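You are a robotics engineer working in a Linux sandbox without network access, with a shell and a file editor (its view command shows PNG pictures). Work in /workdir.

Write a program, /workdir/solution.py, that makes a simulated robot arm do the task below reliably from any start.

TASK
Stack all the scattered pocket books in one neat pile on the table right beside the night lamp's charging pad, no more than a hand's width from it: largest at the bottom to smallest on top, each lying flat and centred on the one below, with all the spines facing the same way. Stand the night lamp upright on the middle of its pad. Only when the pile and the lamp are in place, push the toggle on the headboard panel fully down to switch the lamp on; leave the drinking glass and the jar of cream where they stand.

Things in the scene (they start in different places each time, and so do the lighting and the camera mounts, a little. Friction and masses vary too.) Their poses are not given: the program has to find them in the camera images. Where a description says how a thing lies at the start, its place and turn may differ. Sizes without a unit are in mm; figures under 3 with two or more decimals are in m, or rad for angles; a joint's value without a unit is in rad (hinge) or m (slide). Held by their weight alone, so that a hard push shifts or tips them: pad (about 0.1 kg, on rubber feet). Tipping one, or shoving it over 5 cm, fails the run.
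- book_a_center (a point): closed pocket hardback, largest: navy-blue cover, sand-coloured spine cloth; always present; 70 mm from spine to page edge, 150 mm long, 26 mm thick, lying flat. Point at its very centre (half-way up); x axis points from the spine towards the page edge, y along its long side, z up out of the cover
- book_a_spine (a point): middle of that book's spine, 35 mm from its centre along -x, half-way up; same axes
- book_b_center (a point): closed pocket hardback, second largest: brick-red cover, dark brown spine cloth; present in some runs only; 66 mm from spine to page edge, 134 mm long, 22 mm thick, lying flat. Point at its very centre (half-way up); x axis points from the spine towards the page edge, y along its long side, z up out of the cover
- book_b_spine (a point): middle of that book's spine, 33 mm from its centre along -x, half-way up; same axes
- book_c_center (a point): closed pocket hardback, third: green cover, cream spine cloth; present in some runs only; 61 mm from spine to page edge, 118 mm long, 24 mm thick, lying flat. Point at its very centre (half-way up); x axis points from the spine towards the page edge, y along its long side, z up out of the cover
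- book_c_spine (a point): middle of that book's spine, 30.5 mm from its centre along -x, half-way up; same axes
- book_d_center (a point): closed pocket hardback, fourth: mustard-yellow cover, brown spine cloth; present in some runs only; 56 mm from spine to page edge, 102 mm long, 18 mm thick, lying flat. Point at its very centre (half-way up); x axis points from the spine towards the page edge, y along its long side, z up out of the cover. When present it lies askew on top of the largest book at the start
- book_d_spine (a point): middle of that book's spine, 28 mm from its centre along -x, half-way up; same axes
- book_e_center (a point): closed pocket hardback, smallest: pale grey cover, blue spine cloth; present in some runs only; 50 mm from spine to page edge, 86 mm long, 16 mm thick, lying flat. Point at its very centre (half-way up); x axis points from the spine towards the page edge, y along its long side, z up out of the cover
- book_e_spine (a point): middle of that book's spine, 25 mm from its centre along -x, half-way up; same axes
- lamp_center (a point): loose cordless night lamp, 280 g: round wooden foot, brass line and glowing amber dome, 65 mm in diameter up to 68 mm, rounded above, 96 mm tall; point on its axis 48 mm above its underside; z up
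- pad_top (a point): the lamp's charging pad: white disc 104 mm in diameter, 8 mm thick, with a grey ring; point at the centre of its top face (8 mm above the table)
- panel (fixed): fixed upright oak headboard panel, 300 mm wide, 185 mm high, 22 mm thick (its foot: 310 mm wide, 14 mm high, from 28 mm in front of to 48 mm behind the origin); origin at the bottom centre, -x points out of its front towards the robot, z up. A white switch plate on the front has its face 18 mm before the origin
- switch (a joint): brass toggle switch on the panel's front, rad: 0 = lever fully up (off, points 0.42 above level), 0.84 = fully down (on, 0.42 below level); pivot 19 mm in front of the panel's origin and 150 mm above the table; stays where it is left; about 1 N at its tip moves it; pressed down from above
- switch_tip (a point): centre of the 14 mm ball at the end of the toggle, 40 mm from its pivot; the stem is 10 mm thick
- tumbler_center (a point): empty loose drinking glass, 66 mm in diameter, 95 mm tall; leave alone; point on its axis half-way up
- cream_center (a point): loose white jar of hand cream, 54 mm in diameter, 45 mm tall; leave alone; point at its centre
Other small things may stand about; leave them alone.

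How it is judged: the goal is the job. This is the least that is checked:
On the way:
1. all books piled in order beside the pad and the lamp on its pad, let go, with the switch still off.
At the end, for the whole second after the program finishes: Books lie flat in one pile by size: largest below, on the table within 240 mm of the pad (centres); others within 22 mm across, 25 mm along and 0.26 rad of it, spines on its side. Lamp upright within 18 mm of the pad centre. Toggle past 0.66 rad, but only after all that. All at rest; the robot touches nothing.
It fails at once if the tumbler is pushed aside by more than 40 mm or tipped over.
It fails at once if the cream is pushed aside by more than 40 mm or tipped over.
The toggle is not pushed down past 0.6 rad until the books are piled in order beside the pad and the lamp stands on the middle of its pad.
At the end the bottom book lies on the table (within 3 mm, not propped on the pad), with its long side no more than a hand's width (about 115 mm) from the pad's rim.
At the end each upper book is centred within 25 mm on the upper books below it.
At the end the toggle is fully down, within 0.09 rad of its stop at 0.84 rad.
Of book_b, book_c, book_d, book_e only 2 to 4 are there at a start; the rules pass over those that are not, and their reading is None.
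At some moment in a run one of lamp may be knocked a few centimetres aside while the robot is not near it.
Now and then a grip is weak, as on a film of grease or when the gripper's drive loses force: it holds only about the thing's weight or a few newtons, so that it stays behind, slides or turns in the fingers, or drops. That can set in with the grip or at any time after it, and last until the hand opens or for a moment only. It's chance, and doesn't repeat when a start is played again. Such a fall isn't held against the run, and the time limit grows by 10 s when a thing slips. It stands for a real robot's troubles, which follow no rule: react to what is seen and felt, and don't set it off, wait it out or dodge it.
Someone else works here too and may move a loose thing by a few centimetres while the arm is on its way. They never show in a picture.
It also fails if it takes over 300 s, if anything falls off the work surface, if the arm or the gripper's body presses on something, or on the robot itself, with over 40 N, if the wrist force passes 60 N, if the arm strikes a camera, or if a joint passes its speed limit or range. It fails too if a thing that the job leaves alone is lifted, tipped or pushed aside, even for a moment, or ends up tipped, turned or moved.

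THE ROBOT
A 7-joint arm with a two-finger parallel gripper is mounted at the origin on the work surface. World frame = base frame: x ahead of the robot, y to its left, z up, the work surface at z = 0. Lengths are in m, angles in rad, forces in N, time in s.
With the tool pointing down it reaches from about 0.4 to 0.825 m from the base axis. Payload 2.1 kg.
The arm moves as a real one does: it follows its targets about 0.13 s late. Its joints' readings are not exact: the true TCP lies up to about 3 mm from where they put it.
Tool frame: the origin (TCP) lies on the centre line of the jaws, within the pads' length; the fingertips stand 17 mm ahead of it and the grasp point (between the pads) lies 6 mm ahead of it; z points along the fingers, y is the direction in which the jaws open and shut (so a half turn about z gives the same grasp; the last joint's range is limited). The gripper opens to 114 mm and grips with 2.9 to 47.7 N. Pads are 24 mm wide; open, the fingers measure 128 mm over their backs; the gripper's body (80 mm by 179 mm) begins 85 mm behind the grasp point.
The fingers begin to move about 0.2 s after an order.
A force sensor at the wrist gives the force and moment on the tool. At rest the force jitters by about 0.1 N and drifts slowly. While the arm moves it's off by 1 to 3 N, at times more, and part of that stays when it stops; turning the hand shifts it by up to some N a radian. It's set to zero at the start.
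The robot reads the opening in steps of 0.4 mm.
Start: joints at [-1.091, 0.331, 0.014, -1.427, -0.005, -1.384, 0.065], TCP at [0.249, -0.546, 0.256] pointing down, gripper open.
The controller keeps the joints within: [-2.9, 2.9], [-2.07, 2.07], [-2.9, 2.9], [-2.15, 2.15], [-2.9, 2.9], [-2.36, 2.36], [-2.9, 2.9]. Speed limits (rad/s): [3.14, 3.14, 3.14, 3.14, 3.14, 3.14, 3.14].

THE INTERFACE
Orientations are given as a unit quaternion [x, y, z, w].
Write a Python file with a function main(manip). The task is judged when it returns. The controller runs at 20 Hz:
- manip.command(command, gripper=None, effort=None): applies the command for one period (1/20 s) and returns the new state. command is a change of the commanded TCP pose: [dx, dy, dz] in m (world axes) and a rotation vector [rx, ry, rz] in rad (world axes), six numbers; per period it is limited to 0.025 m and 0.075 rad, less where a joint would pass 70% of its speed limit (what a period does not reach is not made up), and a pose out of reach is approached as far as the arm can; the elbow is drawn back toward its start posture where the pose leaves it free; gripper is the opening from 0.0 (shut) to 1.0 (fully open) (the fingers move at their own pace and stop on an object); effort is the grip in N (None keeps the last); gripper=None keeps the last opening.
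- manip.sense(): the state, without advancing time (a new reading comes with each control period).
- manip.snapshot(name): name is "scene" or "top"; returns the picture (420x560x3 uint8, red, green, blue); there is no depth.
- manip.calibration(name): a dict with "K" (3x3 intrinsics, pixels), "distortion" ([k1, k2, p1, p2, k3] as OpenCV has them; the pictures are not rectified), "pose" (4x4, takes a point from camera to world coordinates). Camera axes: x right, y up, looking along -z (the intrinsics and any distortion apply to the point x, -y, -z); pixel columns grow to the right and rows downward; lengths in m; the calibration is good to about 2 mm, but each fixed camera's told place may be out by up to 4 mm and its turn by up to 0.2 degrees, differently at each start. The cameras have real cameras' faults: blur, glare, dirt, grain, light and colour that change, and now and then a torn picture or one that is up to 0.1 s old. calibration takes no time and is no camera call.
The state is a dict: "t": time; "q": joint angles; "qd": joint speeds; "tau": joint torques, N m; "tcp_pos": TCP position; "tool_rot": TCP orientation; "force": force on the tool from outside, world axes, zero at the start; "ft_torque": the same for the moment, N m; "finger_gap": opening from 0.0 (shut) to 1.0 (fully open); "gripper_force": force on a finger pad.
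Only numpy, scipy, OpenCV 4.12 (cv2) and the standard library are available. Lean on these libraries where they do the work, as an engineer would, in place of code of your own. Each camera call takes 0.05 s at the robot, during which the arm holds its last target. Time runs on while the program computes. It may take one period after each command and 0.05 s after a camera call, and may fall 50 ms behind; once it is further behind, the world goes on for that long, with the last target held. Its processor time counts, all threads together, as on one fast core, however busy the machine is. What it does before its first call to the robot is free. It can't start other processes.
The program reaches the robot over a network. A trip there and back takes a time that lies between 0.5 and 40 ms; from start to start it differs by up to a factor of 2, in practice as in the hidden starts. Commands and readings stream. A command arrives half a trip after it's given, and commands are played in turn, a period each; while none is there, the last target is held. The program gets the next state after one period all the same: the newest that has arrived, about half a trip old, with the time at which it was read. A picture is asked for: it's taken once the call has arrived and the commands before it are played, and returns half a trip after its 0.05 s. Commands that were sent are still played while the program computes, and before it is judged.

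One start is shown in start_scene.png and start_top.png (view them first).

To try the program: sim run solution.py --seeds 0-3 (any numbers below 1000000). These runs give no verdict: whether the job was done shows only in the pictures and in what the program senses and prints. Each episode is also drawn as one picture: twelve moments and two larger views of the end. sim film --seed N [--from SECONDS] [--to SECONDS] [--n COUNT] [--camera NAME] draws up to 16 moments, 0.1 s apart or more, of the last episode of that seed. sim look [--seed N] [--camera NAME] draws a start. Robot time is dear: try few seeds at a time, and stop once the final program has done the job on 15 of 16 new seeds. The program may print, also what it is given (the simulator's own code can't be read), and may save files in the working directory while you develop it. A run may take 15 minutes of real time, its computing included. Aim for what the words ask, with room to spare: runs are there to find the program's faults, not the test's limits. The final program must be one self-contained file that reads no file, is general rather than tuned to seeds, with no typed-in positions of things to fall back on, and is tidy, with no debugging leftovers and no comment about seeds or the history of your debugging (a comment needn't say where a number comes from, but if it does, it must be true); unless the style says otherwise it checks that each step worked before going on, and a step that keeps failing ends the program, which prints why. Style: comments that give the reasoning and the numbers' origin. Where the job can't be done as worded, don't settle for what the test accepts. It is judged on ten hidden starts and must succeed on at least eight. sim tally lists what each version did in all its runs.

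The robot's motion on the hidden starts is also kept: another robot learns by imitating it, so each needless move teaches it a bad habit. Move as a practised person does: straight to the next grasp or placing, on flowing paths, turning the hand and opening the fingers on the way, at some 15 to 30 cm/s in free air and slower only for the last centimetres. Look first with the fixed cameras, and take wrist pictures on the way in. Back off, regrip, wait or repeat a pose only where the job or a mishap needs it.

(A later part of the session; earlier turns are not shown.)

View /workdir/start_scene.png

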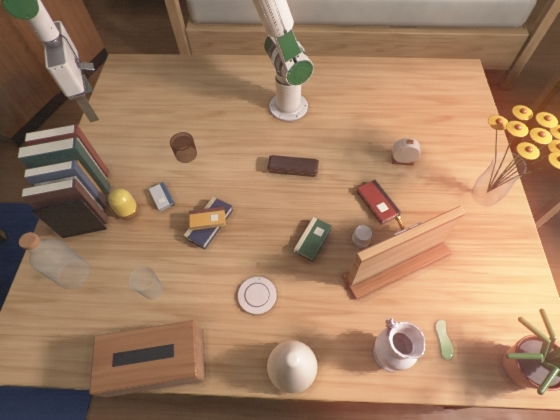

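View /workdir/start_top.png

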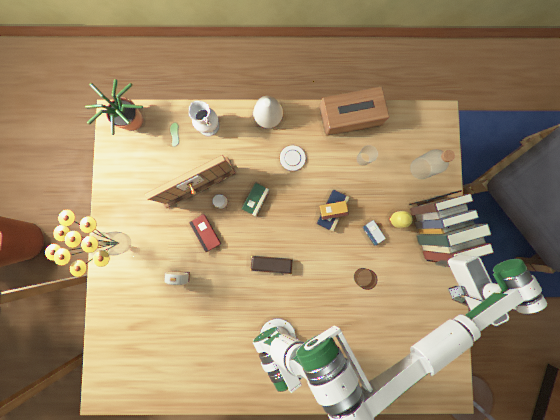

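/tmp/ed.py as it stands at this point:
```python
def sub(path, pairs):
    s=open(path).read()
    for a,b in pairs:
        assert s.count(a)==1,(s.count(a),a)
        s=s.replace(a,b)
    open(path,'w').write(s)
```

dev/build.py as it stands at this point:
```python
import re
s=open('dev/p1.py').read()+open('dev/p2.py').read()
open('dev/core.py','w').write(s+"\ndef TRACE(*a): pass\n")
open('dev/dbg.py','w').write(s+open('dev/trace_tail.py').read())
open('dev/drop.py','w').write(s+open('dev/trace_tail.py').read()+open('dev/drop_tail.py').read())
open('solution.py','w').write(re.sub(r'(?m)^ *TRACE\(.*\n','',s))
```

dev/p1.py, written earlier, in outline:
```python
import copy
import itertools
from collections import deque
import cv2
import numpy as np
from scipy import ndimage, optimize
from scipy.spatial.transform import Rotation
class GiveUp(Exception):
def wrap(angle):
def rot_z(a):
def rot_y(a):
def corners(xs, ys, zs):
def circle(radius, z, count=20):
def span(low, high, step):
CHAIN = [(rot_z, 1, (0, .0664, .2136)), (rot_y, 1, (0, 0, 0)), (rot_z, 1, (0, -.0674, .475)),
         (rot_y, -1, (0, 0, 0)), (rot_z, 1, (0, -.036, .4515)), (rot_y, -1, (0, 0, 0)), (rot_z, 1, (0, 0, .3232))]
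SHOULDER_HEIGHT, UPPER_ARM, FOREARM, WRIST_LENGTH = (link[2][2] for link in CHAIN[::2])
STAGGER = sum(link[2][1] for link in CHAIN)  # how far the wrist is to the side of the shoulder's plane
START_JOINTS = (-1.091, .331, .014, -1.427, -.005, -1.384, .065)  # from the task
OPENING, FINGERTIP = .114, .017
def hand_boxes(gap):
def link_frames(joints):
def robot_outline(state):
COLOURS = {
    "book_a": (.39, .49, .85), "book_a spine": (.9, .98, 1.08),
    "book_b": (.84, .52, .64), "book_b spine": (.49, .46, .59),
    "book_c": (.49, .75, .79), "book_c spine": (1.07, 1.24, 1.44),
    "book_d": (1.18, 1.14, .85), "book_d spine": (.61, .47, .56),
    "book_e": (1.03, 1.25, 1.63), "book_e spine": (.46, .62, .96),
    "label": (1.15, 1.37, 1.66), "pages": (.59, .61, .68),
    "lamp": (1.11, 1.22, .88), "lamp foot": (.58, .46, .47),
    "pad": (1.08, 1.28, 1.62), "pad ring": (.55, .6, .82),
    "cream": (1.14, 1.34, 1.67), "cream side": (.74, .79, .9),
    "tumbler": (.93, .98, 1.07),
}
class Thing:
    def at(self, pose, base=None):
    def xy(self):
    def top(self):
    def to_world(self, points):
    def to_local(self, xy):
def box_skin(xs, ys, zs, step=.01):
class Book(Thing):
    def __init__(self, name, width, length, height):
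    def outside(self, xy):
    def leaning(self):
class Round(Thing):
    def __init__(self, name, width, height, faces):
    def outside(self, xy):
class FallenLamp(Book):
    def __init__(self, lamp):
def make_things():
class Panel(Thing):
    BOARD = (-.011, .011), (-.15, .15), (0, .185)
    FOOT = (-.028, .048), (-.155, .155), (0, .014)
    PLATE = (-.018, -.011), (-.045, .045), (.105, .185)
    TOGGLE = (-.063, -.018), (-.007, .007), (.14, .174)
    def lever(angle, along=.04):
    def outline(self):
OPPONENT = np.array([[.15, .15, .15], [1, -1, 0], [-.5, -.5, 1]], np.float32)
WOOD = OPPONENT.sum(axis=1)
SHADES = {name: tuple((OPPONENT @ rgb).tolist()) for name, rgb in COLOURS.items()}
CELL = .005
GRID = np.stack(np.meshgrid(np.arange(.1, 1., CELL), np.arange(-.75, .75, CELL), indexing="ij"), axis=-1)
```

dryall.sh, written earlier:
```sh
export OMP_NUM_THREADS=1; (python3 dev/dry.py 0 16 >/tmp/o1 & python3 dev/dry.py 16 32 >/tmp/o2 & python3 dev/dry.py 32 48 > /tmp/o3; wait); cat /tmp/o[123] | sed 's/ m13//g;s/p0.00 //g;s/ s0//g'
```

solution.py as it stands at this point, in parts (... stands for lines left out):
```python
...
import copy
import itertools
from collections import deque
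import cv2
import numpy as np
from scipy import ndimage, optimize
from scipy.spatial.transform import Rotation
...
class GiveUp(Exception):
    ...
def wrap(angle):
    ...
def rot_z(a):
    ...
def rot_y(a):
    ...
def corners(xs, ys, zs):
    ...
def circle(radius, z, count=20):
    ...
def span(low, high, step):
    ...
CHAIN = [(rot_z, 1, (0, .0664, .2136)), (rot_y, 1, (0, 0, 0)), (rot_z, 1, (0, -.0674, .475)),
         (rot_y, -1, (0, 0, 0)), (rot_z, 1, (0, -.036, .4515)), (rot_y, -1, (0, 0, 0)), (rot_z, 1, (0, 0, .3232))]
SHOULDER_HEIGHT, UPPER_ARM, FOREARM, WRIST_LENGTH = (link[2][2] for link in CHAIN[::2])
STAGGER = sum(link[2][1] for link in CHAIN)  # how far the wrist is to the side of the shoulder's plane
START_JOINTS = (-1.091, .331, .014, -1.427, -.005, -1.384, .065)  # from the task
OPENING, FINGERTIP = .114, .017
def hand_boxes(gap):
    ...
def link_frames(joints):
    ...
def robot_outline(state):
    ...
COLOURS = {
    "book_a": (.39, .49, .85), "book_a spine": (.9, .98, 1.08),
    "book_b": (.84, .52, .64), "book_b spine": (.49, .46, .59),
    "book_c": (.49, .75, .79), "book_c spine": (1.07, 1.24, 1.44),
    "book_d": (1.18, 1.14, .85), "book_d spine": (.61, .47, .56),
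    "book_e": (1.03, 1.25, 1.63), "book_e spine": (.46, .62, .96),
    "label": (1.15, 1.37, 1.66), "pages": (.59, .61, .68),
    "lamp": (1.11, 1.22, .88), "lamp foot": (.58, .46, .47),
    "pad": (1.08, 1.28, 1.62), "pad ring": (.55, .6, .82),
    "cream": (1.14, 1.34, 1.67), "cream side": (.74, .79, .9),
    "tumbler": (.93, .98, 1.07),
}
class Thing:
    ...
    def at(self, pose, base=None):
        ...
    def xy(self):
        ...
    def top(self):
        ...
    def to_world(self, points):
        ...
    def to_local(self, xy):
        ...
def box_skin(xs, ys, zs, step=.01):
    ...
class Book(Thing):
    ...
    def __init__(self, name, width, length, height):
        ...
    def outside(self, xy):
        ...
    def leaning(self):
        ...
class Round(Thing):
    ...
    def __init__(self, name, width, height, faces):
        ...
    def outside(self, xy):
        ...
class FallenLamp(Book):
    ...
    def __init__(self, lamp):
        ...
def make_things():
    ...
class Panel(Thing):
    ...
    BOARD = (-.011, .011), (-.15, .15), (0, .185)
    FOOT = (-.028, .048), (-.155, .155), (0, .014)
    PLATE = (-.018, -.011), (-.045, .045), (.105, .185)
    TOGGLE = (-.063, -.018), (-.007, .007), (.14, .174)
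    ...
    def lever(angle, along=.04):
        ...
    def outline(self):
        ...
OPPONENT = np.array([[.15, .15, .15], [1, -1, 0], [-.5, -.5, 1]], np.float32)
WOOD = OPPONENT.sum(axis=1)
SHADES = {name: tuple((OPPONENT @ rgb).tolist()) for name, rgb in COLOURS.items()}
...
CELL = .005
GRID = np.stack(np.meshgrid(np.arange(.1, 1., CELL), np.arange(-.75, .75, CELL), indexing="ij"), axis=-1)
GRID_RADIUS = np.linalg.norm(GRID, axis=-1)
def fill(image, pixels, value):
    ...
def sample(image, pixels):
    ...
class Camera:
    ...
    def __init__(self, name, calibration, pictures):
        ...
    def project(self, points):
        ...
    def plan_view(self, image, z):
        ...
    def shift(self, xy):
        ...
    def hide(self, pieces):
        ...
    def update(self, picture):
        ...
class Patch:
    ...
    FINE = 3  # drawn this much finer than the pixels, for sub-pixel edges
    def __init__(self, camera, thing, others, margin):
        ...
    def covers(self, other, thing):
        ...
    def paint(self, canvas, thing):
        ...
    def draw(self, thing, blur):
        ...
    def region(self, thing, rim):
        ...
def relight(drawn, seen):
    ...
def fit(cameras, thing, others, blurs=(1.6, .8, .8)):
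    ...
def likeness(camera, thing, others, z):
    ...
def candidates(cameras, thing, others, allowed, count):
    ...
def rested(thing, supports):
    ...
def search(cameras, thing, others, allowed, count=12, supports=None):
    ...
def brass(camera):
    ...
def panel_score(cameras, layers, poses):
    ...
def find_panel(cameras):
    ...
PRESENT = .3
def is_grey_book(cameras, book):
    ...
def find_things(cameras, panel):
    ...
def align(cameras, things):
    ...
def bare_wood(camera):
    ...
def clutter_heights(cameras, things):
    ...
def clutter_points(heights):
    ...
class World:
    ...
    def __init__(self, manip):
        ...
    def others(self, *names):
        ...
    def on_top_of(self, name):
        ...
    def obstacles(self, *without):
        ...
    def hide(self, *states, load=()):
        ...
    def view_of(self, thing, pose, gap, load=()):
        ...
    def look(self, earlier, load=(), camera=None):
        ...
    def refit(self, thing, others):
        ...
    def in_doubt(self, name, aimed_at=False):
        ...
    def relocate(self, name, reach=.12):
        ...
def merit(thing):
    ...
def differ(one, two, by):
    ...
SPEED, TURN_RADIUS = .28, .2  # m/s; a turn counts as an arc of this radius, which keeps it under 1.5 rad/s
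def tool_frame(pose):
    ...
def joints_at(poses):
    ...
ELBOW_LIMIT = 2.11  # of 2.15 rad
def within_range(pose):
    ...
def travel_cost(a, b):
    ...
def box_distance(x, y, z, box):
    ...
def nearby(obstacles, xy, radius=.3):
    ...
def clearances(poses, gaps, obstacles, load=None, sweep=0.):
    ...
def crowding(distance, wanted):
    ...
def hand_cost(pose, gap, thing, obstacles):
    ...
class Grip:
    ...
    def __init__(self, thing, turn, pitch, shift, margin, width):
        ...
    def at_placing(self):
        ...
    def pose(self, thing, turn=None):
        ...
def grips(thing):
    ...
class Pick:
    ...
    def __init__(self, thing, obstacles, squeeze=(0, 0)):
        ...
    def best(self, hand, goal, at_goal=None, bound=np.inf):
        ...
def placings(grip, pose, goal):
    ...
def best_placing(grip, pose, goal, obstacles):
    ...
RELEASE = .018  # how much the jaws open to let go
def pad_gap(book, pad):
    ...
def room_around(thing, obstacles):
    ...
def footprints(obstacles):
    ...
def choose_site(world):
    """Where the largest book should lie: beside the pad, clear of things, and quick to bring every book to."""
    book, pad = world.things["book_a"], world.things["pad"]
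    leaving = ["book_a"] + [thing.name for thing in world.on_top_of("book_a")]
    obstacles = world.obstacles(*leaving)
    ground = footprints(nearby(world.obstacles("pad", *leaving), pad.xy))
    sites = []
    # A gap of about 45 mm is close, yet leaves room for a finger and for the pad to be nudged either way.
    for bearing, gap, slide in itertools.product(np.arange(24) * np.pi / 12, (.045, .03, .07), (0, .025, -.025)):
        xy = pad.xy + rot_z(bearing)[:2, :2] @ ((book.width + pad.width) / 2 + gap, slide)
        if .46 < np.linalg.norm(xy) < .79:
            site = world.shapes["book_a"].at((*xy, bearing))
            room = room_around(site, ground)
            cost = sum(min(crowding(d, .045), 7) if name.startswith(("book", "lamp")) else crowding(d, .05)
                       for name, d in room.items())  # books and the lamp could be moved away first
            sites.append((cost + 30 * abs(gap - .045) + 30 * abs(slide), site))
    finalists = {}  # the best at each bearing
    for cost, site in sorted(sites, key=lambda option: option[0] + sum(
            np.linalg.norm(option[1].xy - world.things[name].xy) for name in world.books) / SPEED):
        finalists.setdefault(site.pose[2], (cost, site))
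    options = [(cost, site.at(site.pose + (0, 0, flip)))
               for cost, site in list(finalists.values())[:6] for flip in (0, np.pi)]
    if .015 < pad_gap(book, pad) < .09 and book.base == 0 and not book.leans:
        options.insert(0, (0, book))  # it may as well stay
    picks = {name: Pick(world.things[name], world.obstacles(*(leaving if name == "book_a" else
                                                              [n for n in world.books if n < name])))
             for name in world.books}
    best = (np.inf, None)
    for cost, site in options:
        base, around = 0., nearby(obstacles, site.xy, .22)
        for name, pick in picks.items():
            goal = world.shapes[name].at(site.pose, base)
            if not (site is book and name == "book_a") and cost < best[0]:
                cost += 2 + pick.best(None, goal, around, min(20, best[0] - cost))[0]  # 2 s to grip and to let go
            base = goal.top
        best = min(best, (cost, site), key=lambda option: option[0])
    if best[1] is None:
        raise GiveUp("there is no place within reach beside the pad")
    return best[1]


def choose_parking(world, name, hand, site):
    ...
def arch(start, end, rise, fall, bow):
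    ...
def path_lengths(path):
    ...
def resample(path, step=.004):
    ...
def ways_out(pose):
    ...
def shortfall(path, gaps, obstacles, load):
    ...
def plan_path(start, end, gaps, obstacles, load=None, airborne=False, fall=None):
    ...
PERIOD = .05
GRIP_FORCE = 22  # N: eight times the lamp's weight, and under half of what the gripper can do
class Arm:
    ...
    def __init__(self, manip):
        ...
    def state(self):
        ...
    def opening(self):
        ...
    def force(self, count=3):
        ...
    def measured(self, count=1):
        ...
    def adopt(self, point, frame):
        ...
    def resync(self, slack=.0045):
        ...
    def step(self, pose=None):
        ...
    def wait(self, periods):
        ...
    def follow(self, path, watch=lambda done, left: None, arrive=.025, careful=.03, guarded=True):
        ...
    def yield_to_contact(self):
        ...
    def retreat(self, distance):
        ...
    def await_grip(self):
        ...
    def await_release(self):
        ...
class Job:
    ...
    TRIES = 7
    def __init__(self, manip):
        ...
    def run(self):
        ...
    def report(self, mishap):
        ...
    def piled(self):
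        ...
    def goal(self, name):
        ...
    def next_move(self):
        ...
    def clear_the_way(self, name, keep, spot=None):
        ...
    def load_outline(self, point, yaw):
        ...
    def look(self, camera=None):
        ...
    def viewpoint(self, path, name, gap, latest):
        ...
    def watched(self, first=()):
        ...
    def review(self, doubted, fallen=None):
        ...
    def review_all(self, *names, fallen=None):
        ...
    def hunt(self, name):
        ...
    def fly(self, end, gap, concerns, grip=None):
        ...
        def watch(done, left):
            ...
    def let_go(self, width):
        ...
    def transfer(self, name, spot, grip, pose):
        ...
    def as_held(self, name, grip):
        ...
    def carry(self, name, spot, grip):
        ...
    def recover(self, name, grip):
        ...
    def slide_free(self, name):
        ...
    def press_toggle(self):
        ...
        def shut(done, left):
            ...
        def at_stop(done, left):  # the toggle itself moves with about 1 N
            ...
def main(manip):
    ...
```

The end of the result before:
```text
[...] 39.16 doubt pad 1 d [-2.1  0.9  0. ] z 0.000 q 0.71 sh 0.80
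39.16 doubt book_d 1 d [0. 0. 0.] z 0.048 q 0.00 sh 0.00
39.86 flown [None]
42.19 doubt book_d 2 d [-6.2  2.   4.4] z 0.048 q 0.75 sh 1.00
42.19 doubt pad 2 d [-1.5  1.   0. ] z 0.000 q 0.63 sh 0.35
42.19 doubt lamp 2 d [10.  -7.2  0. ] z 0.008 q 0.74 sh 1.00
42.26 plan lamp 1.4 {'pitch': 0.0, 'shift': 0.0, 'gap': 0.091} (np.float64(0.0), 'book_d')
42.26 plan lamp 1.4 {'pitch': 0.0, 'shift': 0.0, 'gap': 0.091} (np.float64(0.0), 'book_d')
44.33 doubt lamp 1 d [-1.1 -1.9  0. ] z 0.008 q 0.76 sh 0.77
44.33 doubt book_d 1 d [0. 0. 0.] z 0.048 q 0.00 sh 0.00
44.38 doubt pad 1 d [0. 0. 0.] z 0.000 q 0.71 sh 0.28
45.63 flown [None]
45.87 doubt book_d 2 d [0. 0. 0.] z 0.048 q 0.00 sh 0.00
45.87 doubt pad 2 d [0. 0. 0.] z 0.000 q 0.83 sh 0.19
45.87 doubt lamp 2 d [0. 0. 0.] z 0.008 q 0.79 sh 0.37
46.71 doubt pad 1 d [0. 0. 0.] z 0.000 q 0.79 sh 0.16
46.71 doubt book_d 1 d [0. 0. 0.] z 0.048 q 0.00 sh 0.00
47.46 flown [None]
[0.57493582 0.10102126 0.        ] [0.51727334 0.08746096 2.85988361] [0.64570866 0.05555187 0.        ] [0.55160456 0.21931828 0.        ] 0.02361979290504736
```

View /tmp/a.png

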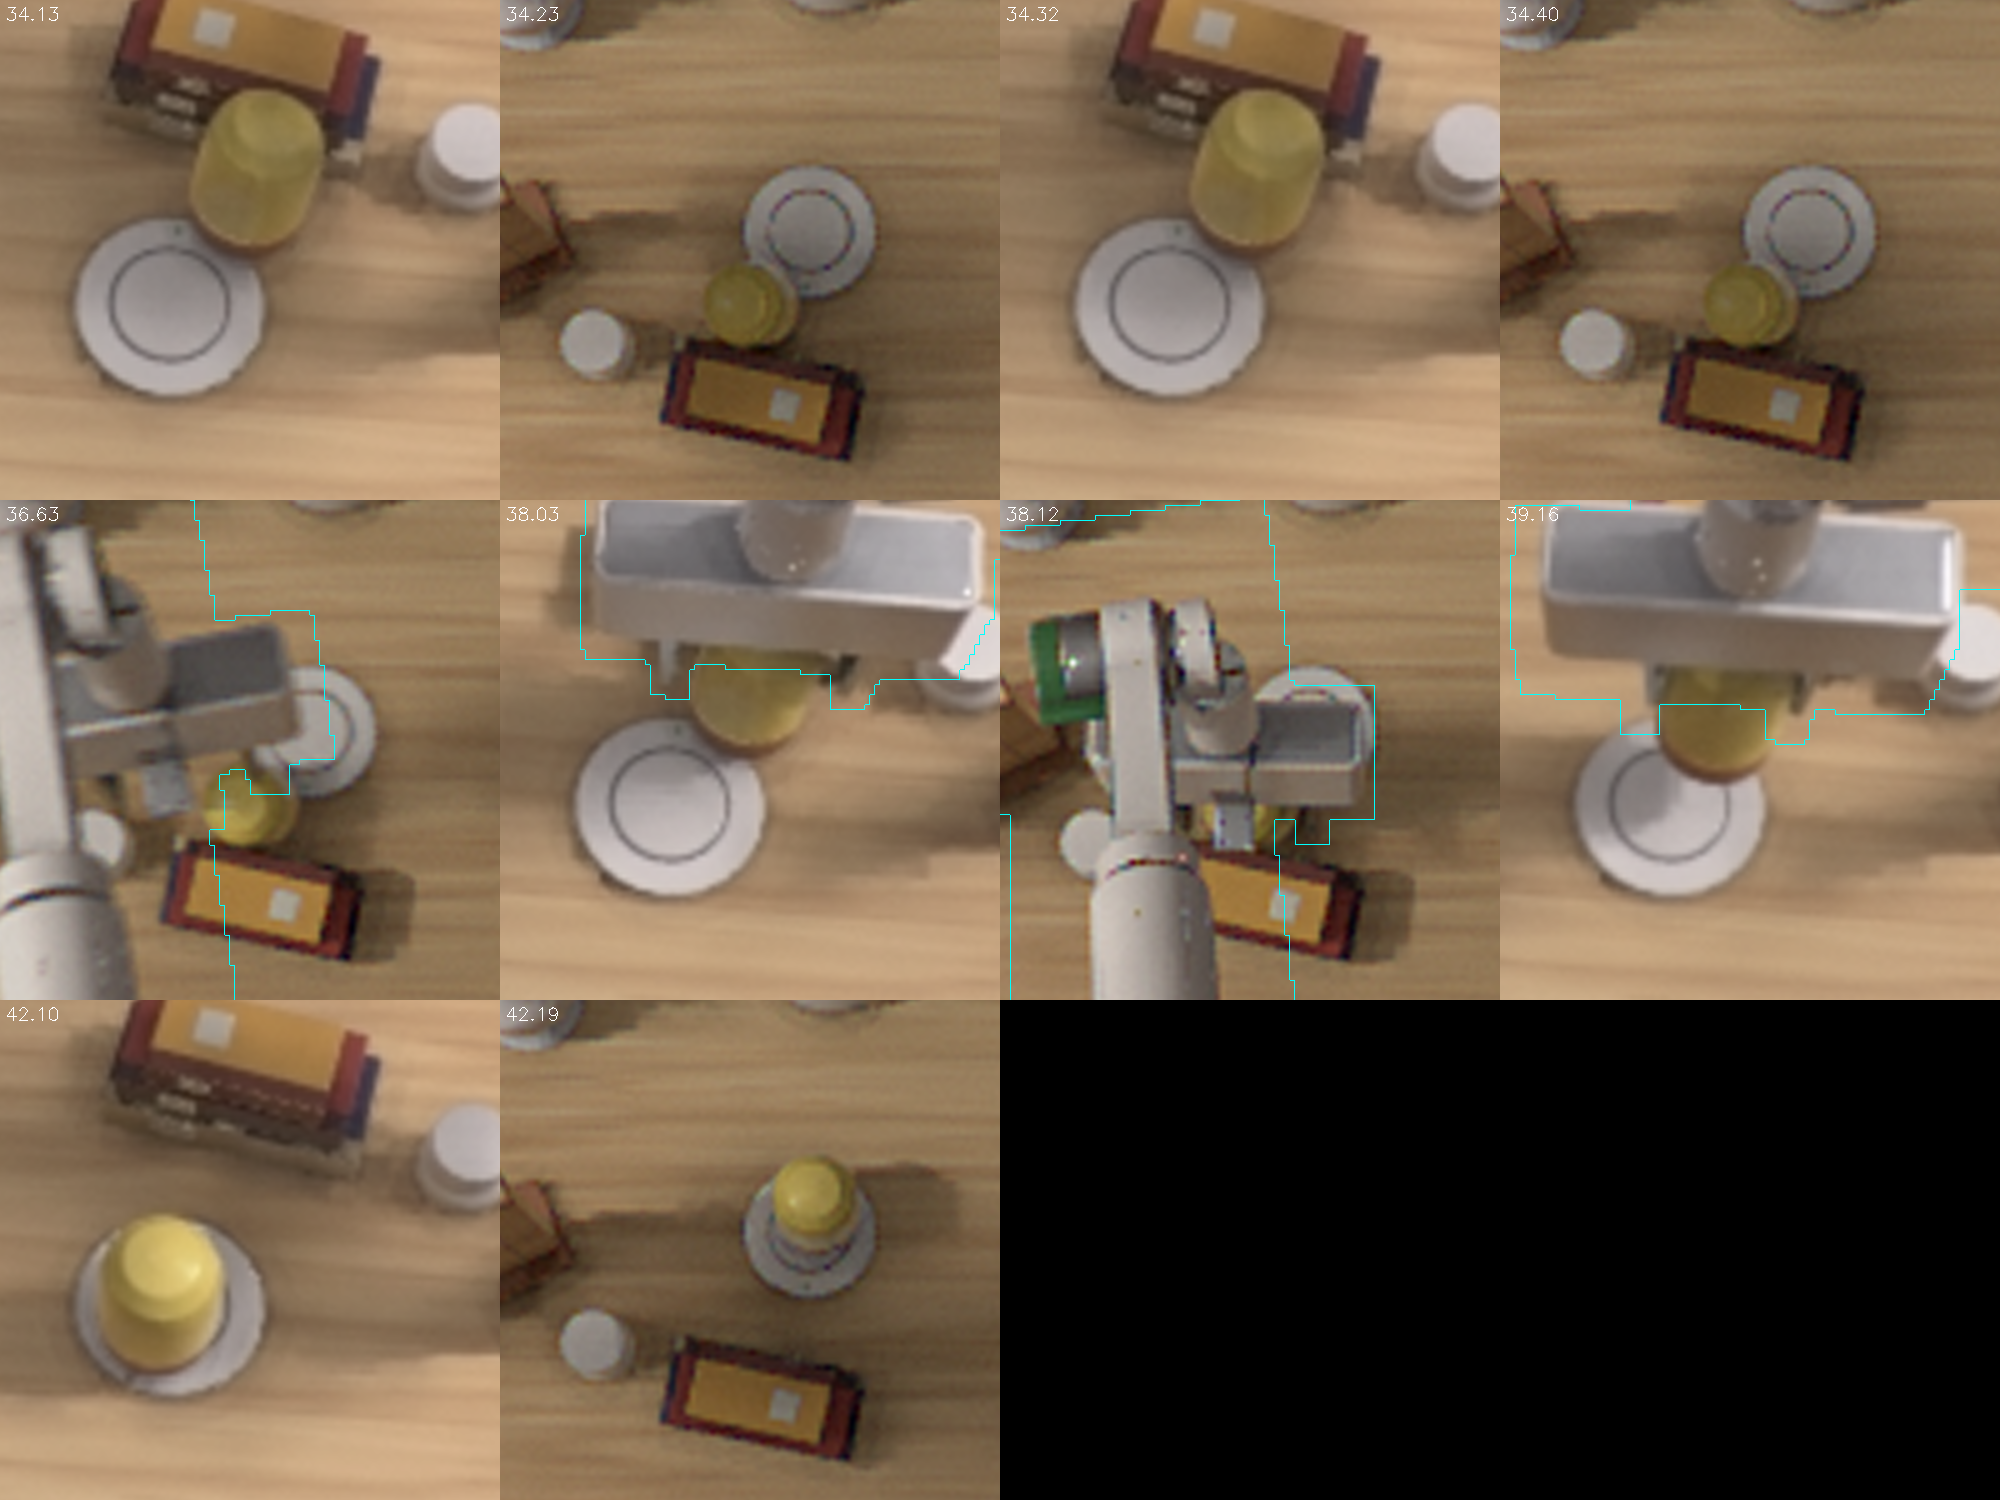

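```bash
cd /workdir; export OMP_NUM_THREADS=1; cat > /tmp/e1.py <<'EOF'
import sys;sys.path.insert(0,'/tmp')
from ed import sub
sub('dev/p2.py',[('''    # A gap of about 45 mm is close, yet leaves room for a finger and for the pad to be nudged either way.
''','''    # A gap of 55 mm is half the most allowed: it leaves room for a finger, a knocked lamp or a nudged pad.
'''),("(.045, .03, .07)","(.055, .035, .07)"),("30 * abs(gap - .045)","30 * abs(gap - .055)")])
EOF
python3 /tmp/e1.py; python3 dev/build.py; bash dev/dryall.sh | grep -E "GIVE|Err|\[" | head -30; awk 'length>120' solution.py; sim run solution.py --seeds 200-203
```

```text
0 dP b(s15)[F book_d 9] c(p-0.15) d e p gap 53 L 5.6 t 0.26 0.15
2 dP a[F book_d 12] c d e(p0.15) p gap 55 L 5.1 t 0.21 1.75
11 dP a b[F book_e 12] c(s-15)[F clutter 12] d e p gap 55 L 6.5 t 0.13 0.39
14 dP(p-0.15) a(p0.30) b(p-0.60 s45 m8)[F lamp 12] d p gap 55 L 4.8 t 0.28 1.49
21 dP a[F book_b 12] b(p0.15) c d e p gap 55 L 6.0 t 0.22 0.16
23 a c[F book_a 9] e(p-0.15 s-15) p gap 55 L 3.3 t 0.12 0.31
seed 200: ran (47.26 s, 1.52 s of it while the program computed)
  peaks (forces smoothed over 0.04 s; joint_speed as a share of its limit): {'wrist_N': 12.61, 'joint_speed': 0.48}
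  printed:
    done: books piled, lamp on its pad, switch on
seed 201: ran (40.32 s, 1.81 s of it while the program computed)
  peaks (forces smoothed over 0.04 s; joint_speed as a share of its limit): {'wrist_N': 8.55, 'joint_speed': 0.29}
  printed:
    done: books piled, lamp on its pad, switch on
seed 202: ran (36.94 s, 1.72 s of it while the program computed)
  peaks (forces smoothed over 0.04 s; joint_speed as a share of its limit): {'wrist_N': 17.59, 'joint_speed': 0.45}; upsets: ['lamp knocked at 22.6 s']
  printed:
    25.7 s: touched something on the way to lamp
    26.2 s: lamp is 47 mm from where it was expected
    done: books piled, lamp on its pad, switch on
seed 203: ran (3.13 s, 1.29 s of it while the program computed)
  peaks (forces smoothed over 0.04 s; joint_speed as a share of its limit): {'wrist_N': 0.02, 'joint_speed': 0.0}
  printed:
    gave up: cannot find book_a
seed 200 drawn, picture: /workdir/pics/film_75_200.png
seed 201 drawn, picture: /workdir/pics/film_75_201.png
seed 202 drawn, picture: /workdir/pics/film_75_202.png
4 run
```

```bash
cd /workdir; export OMP_NUM_THREADS=1; cat dev/grab.py dev/rename.py; sim film --seed 202 --from 22 --to 28 --n 16
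```

```text
import numpy as np, cv2, pickle, os, time
def main(manip):
    d={'s':manip.sense()}
    for n in('scene','top'):
        d[n]=[manip.snapshot(n) for _ in range(3)]
        d[n+'_cal']=manip.calibration(n)
    k='%08x'%(int(d['top_cal']['pose'][0,3]*1e9)%2**32)
    print(k)
    pickle.dump(d,open('data/%s.pkl'%k,'wb'))
import re,sys,os
t=open(sys.argv[1]).read()
for s,k in re.findall(r'seed (\d+):.*?printed:\s+(\w{8})',t,re.S):
    if os.path.exists(f'data/{k}.pkl'): os.rename(f'data/{k}.pkl',f'data/s{s}.pkl')
picture: /workdir/pics/part_1_202.png
```

```bash
cd /workdir; export OMP_NUM_THREADS=1; sim run dev/grab.py --seeds 203,48-95 > /tmp/g.txt; python3 dev/rename.py /tmp/g.txt; tail -3 /tmp/g.txt; ls data | wc -l
cat > dev/t2.py <<'EOF'
import sys,pickle,time
sys.path.insert(0,'dev')
from p1 import *
def perceive(s):
    d=pickle.load(open(f'data/s{s}.pkl','rb'));cams=[Camera(n,d[n+'_cal'],d[n]) for n in('scene','top')]; t0=time.process_time()
    panel=find_panel(cams)
    for c in cams: c.hide(robot_outline(d['s'])+panel.outline())
    F=find_things(cams,panel)
    align(cams,list(F.values()))
    for n in F: F[n]=fit(cams,F[n],[t for m,t in F.items() if m!=n])
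    print('%2d'%s,' '.join('%s %s'%(n[-1] if 'book' in n else n[:3],'%.2f'%F[n].quality if n in F else '----') for n in make_things()),'pan %.2f'%panel.quality,'t %.2f'%(time.process_time()-t0),flush=True)
    return cams,panel,F
def draw(s,cams,panel,found,k=2):
    c=cams[0];im=cv2.resize(np.clip(c.first,0,255).astype(np.uint8),None,fx=k,fy=k,interpolation=cv2.INTER_CUBIC)
    P=[t.to_world(f) for t in found.values() for f,_ in (t.faces[2:4] if t.freedoms==3 else [(t.hull,0)])]+[panel.to_world(corners(*b[:2],b[2][1:])) for b in(Panel.BOARD,)]+[panel.to_world(np.array([Panel.lever(0),Panel.lever(0,0)]))]
    for p in P: cv2.polylines(im,[cv2.convexHull((((c.project(p)+.5)*k-.5)*16).astype(np.int32))],True,(255,0,255),1,cv2.LINE_AA,4)
    im=cv2.resize(im[140*k:330*k,100*k:520*k],(660,298),interpolation=cv2.INTER_AREA);cv2.putText(im,str(s),(5,20),0,.7,(255,255,255),2);cv2.imwrite(f'/tmp/v{s}.png',im[...,::-1])
if __name__=='__main__':
    for s in map(int,sys.argv[1:]): draw(s,*perceive(s))
EOF
(echo 203; seq 48 95) | xargs -P4 -n13 python3 dev/t2.py | sort -n
```

View /workdir/pics/part_1_202.png

```text
  printed:
    165cc421
49 run
98
48 a 0.66 b 0.83 c 0.78 d 0.86 e 0.92 lam 0.67 pad 0.91 cre 0.89 tum 0.58 pan 0.66 t 1.79
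49 a 0.72 b ---- c 0.86 d 0.87 e 0.91 lam 0.63 pad 0.95 cre 0.89 tum 0.59 pan 0.63 t 2.03
50 a 0.82 b 0.81 c 0.83 d ---- e 0.93 lam 0.65 pad 0.92 cre 0.86 tum 0.66 pan 0.67 t 1.49
51 a 0.78 b 0.85 c 0.82 d ---- e 0.93 lam 0.61 pad 0.91 cre 0.93 tum 0.62 pan 0.70 t 1.75
52 a 0.72 b 0.89 c ---- d 0.90 e 0.92 lam 0.69 pad 0.94 cre 0.86 tum 0.59 pan 0.69 t 1.96
53 a 0.73 b 0.83 c 0.81 d 0.85 e 0.91 lam 0.61 pad 0.82 cre 0.90 tum 0.70 pan 0.56 t 2.16
54 a 0.70 b 0.86 c 0.82 d 0.85 e ---- lam 0.56 pad 0.93 cre 0.87 tum 0.64 pan 0.62 t 3.22
55 a 0.76 b 0.76 c ---- d 0.88 e ---- lam 0.69 pad 0.94 cre 0.85 tum 0.63 pan 0.66 t 2.17
56 a 0.84 b 0.62 c ---- d ---- e 0.92 lam 0.67 pad 0.95 cre 0.87 tum 0.40 pan 0.61 t 1.70
57 a 0.66 b 0.81 c 0.82 d 0.85 e 0.91 lam 0.68 pad 0.91 cre 0.87 tum 0.66 pan 0.70 t 2.09
58 a 0.67 b 0.86 c 0.85 d 0.81 e 0.94 lam 0.64 pad 0.95 cre 0.91 tum 0.54 pan 0.70 t 1.60
59 a 0.64 b 0.83 c 0.81 d 0.80 e 0.92 lam 0.61 pad 0.94 cre 0.91 tum 0.70 pan 0.58 t 1.65
60 a 0.76 b 0.68 c 0.85 d 0.88 e 0.94 lam 0.60 pad 0.95 cre 0.92 tum 0.60 pan 0.67 t 1.84
61 a 0.84 b 0.76 c 0.70 d 0.85 e 0.95 lam 0.58 pad 0.94 cre 0.91 tum 0.45 pan 0.68 t 1.80
62 a 0.85 b 0.83 c ---- d ---- e 0.89 lam 0.69 pad 0.90 cre 0.89 tum 0.60 pan 0.64 t 1.77
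63 a 0.67 b 0.82 c ---- d 0.85 e 0.89 lam 0.61 pad 0.92 cre 0.87 tum 0.59 pan 0.70 t 2.31
64 a 0.87 b ---- c 0.82 d ---- e 0.93 lam 0.70 pad 0.93 cre 0.77 tum 0.40 pan 0.62 t 1.74
65 a 0.74 b ---- c 0.80 d 0.82 e 0.91 lam 0.56 pad 0.92 cre 0.92 tum 0.52 pan 0.72 t 1.83
66 a 0.59 b 0.88 c 0.83 d 0.87 e 0.94 lam 0.65 pad 0.94 cre 0.83 tum 0.59 pan 0.69 t 2.01
67 a 0.65 b ---- c ---- d 0.62 e 0.95 lam 0.66 pad 0.94 cre 0.91 tum 0.57 pan 0.67 t 2.07
68 a 0.76 b 0.87 c ---- d ---- e 0.93 lam 0.58 pad 0.92 cre 0.87 tum 0.58 pan 0.68 t 1.42
69 a 0.81 b ---- c 0.82 d ---- e 0.91 lam 0.68 pad 0.94 cre 0.80 tum 0.67 pan 0.72 t 1.49
70 a 0.67 b ---- c 0.89 d 0.82 e 0.93 lam 0.67 pad 0.94 cre 0.93 tum 0.59 pan 0.65 t 1.83
71 a 0.66 b 0.86 c ---- d 0.84 e 0.82 lam 0.73 pad 0.96 cre 0.86 tum 0.66 pan 0.64 t 1.75
72 a 0.80 b ---- c 0.69 d 0.86 e ---- lam 0.65 pad 0.88 cre 0.83 tum 0.74 pan 0.55 t 2.12
73 a 0.74 b 0.87 c 0.77 d 0.90 e 0.92 lam 0.69 pad 0.90 cre 0.92 tum 0.62 pan 0.65 t 1.56
74 a 0.74 b 0.84 c 0.84 d 0.90 e 0.95 lam 0.62 pad 0.93 cre 0.88 tum 0.63 pan 0.64 t 2.30
75 a 0.85 b 0.79 c 0.68 d 0.88 e 0.94 lam 0.67 pad 0.94 cre 0.89 tum 0.63 pan 0.61 t 1.76
76 a 0.50 b ---- c 0.83 d 0.80 e 0.93 lam 0.69 pad 0.94 cre 0.71 tum 0.52 pan 0.63 t 2.09
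77 a 0.54 b 0.83 c 0.88 d 0.79 e ---- lam 0.69 pad 0.94 cre 0.93 tum 0.69 pan 0.70 t 2.33
78 a 0.83 b ---- c ---- d 0.91 e 0.93 lam 0.73 pad 0.95 cre 0.90 tum 0.65 pan 0.69 t 2.48
79 a 0.79 b 0.88 c 0.61 d 0.90 e 0.89 lam 0.56 pad 0.93 cre 0.94 tum 0.61 pan 0.67 t 2.06
80 a 0.76 b 0.84 c 0.82 d 0.86 e 0.89 lam 0.66 pad 0.94 cre 0.89 tum 0.57 pan 0.68 t 1.57
81 a 0.63 b 0.72 c 0.83 d 0.84 e 0.92 lam 0.68 pad 0.93 cre 0.79 tum 0.63 pan 0.62 t 2.01
82 a 0.85 b 0.74 c 0.81 d ---- e ---- lam 0.63 pad 0.94 cre 0.85 tum 0.73 pan 0.63 t 1.82
83 a 0.73 b 0.87 c ---- d ---- e 0.92 lam 0.68 pad 0.94 cre 0.90 tum 0.63 pan 0.62 t 1.92
84 a 0.82 b 0.89 c ---- d 0.90 e 0.88 lam 0.72 pad 0.94 cre 0.90 tum 0.45 pan 0.66 t 1.78
85 a 0.84 b 0.85 c 0.79 d ---- e 0.93 lam 0.69 pad 0.91 cre 0.92 tum 0.58 pan 0.68 t 1.29
86 a 0.70 b 0.84 c 0.67 d 0.88 e 0.93 lam 0.63 pad 0.92 cre 0.87 tum 0.64 pan 0.61 t 2.23
87 a 0.79 b 0.81 c 0.80 d 0.86 e 0.93 lam 0.64 pad 0.92 cre 0.89 tum 0.59 pan 0.66 t 1.67
88 a 0.74 b 0.88 c 0.75 d 0.86 e 0.84 lam 0.65 pad 0.88 cre 0.83 tum 0.62 pan 0.62 t 1.63
89 a 0.76 b 0.86 c 0.81 d 0.89 e 0.83 lam 0.66 pad 0.93 cre 0.79 tum 0.68 pan 0.57 t 1.81
90 a 0.80 b 0.84 c 0.85 d ---- e 0.89 lam 0.61 pad 0.93 cre 0.85 tum 0.62 pan 0.69 t 1.55
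91 a 0.84 b 0.82 c 0.89 d ---- e 0.94 lam 0.64 pad 0.94 cre 0.90 tum 0.67 pan 0.66 t 1.53
92 a 0.72 b 0.88 c 0.86 d 0.82 e 0.93 lam 0.67 pad 0.95 cre 0.90 tum 0.59 pan 0.68 t 2.02
93 a 0.68 b ---- c 0.82 d ---- e 0.91 lam 0.65 pad 0.94 cre 0.87 tum 0.66 pan 0.66 t 1.94
94 a 0.76 b 0.79 c 0.82 d 0.91 e 0.94 lam 0.73 pad 0.92 cre 0.86 tum 0.57 pan 0.68 t 2.19
95 a 0.88 b 0.82 c 0.87 d ---- e ---- lam 0.64 pad 0.93 cre 0.90 tum 0.63 pan 0.60 t 2.43
203 a ---- b 0.85 c 0.83 d ---- e 0.88 lam 0.47 pad 0.92 cre 0.83 tum 0.55 pan 0.50 t 2.28
```

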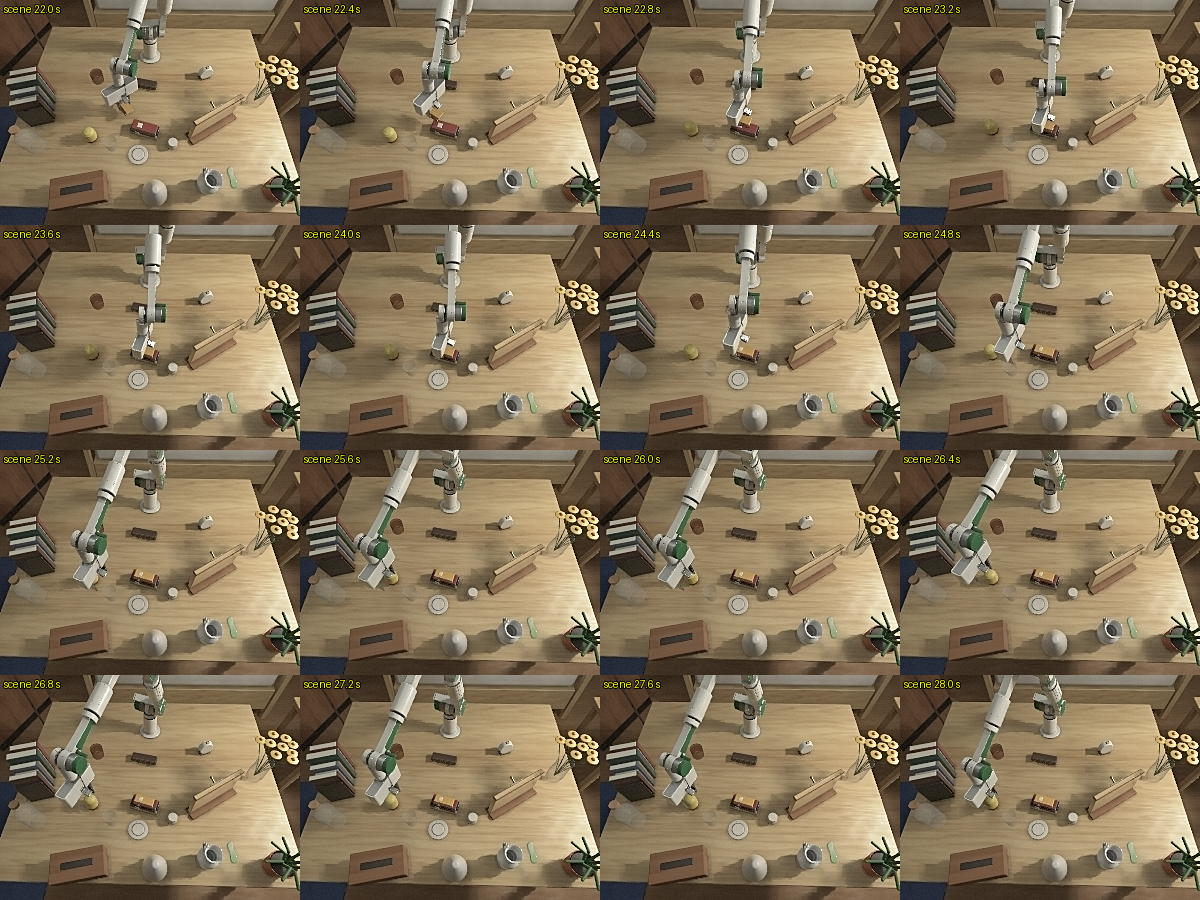

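```bash
cd /workdir; export OMP_NUM_THREADS=1; sim run dev/dbg.py --seeds 202; python3 - <<'EOF'
import pickle,cv2,numpy as np
d=pickle.load(open('data/s203.pkl','rb'))
cv2.imwrite('/tmp/b.png',np.hstack([cv2.resize(np.median(d[n],0).astype(np.uint8),None,fx=1.75,fy=1.75,interpolation=cv2.INTER_CUBIC) for n in('scene','top')])[...,::-1])
EOF
```

View /tmp/b.png

```text
seed 202: ran (37.08 s, 1.81 s of it while the program computed)
  peaks (forces smoothed over 0.04 s; joint_speed as a share of its limit): {'wrist_N': 17.8, 'joint_speed': 0.45}; upsets: ['lamp knocked at 22.6 s']
  printed:
    25.5 s: touched something on the way to lamp
    26.0 s: lamp is 48 mm from where it was expected
    done: books piled, lamp on its pad, switch on
    KEY 16ff1e54
seed 202 drawn, picture: /workdir/pics/film_125_202.png
1 run
```

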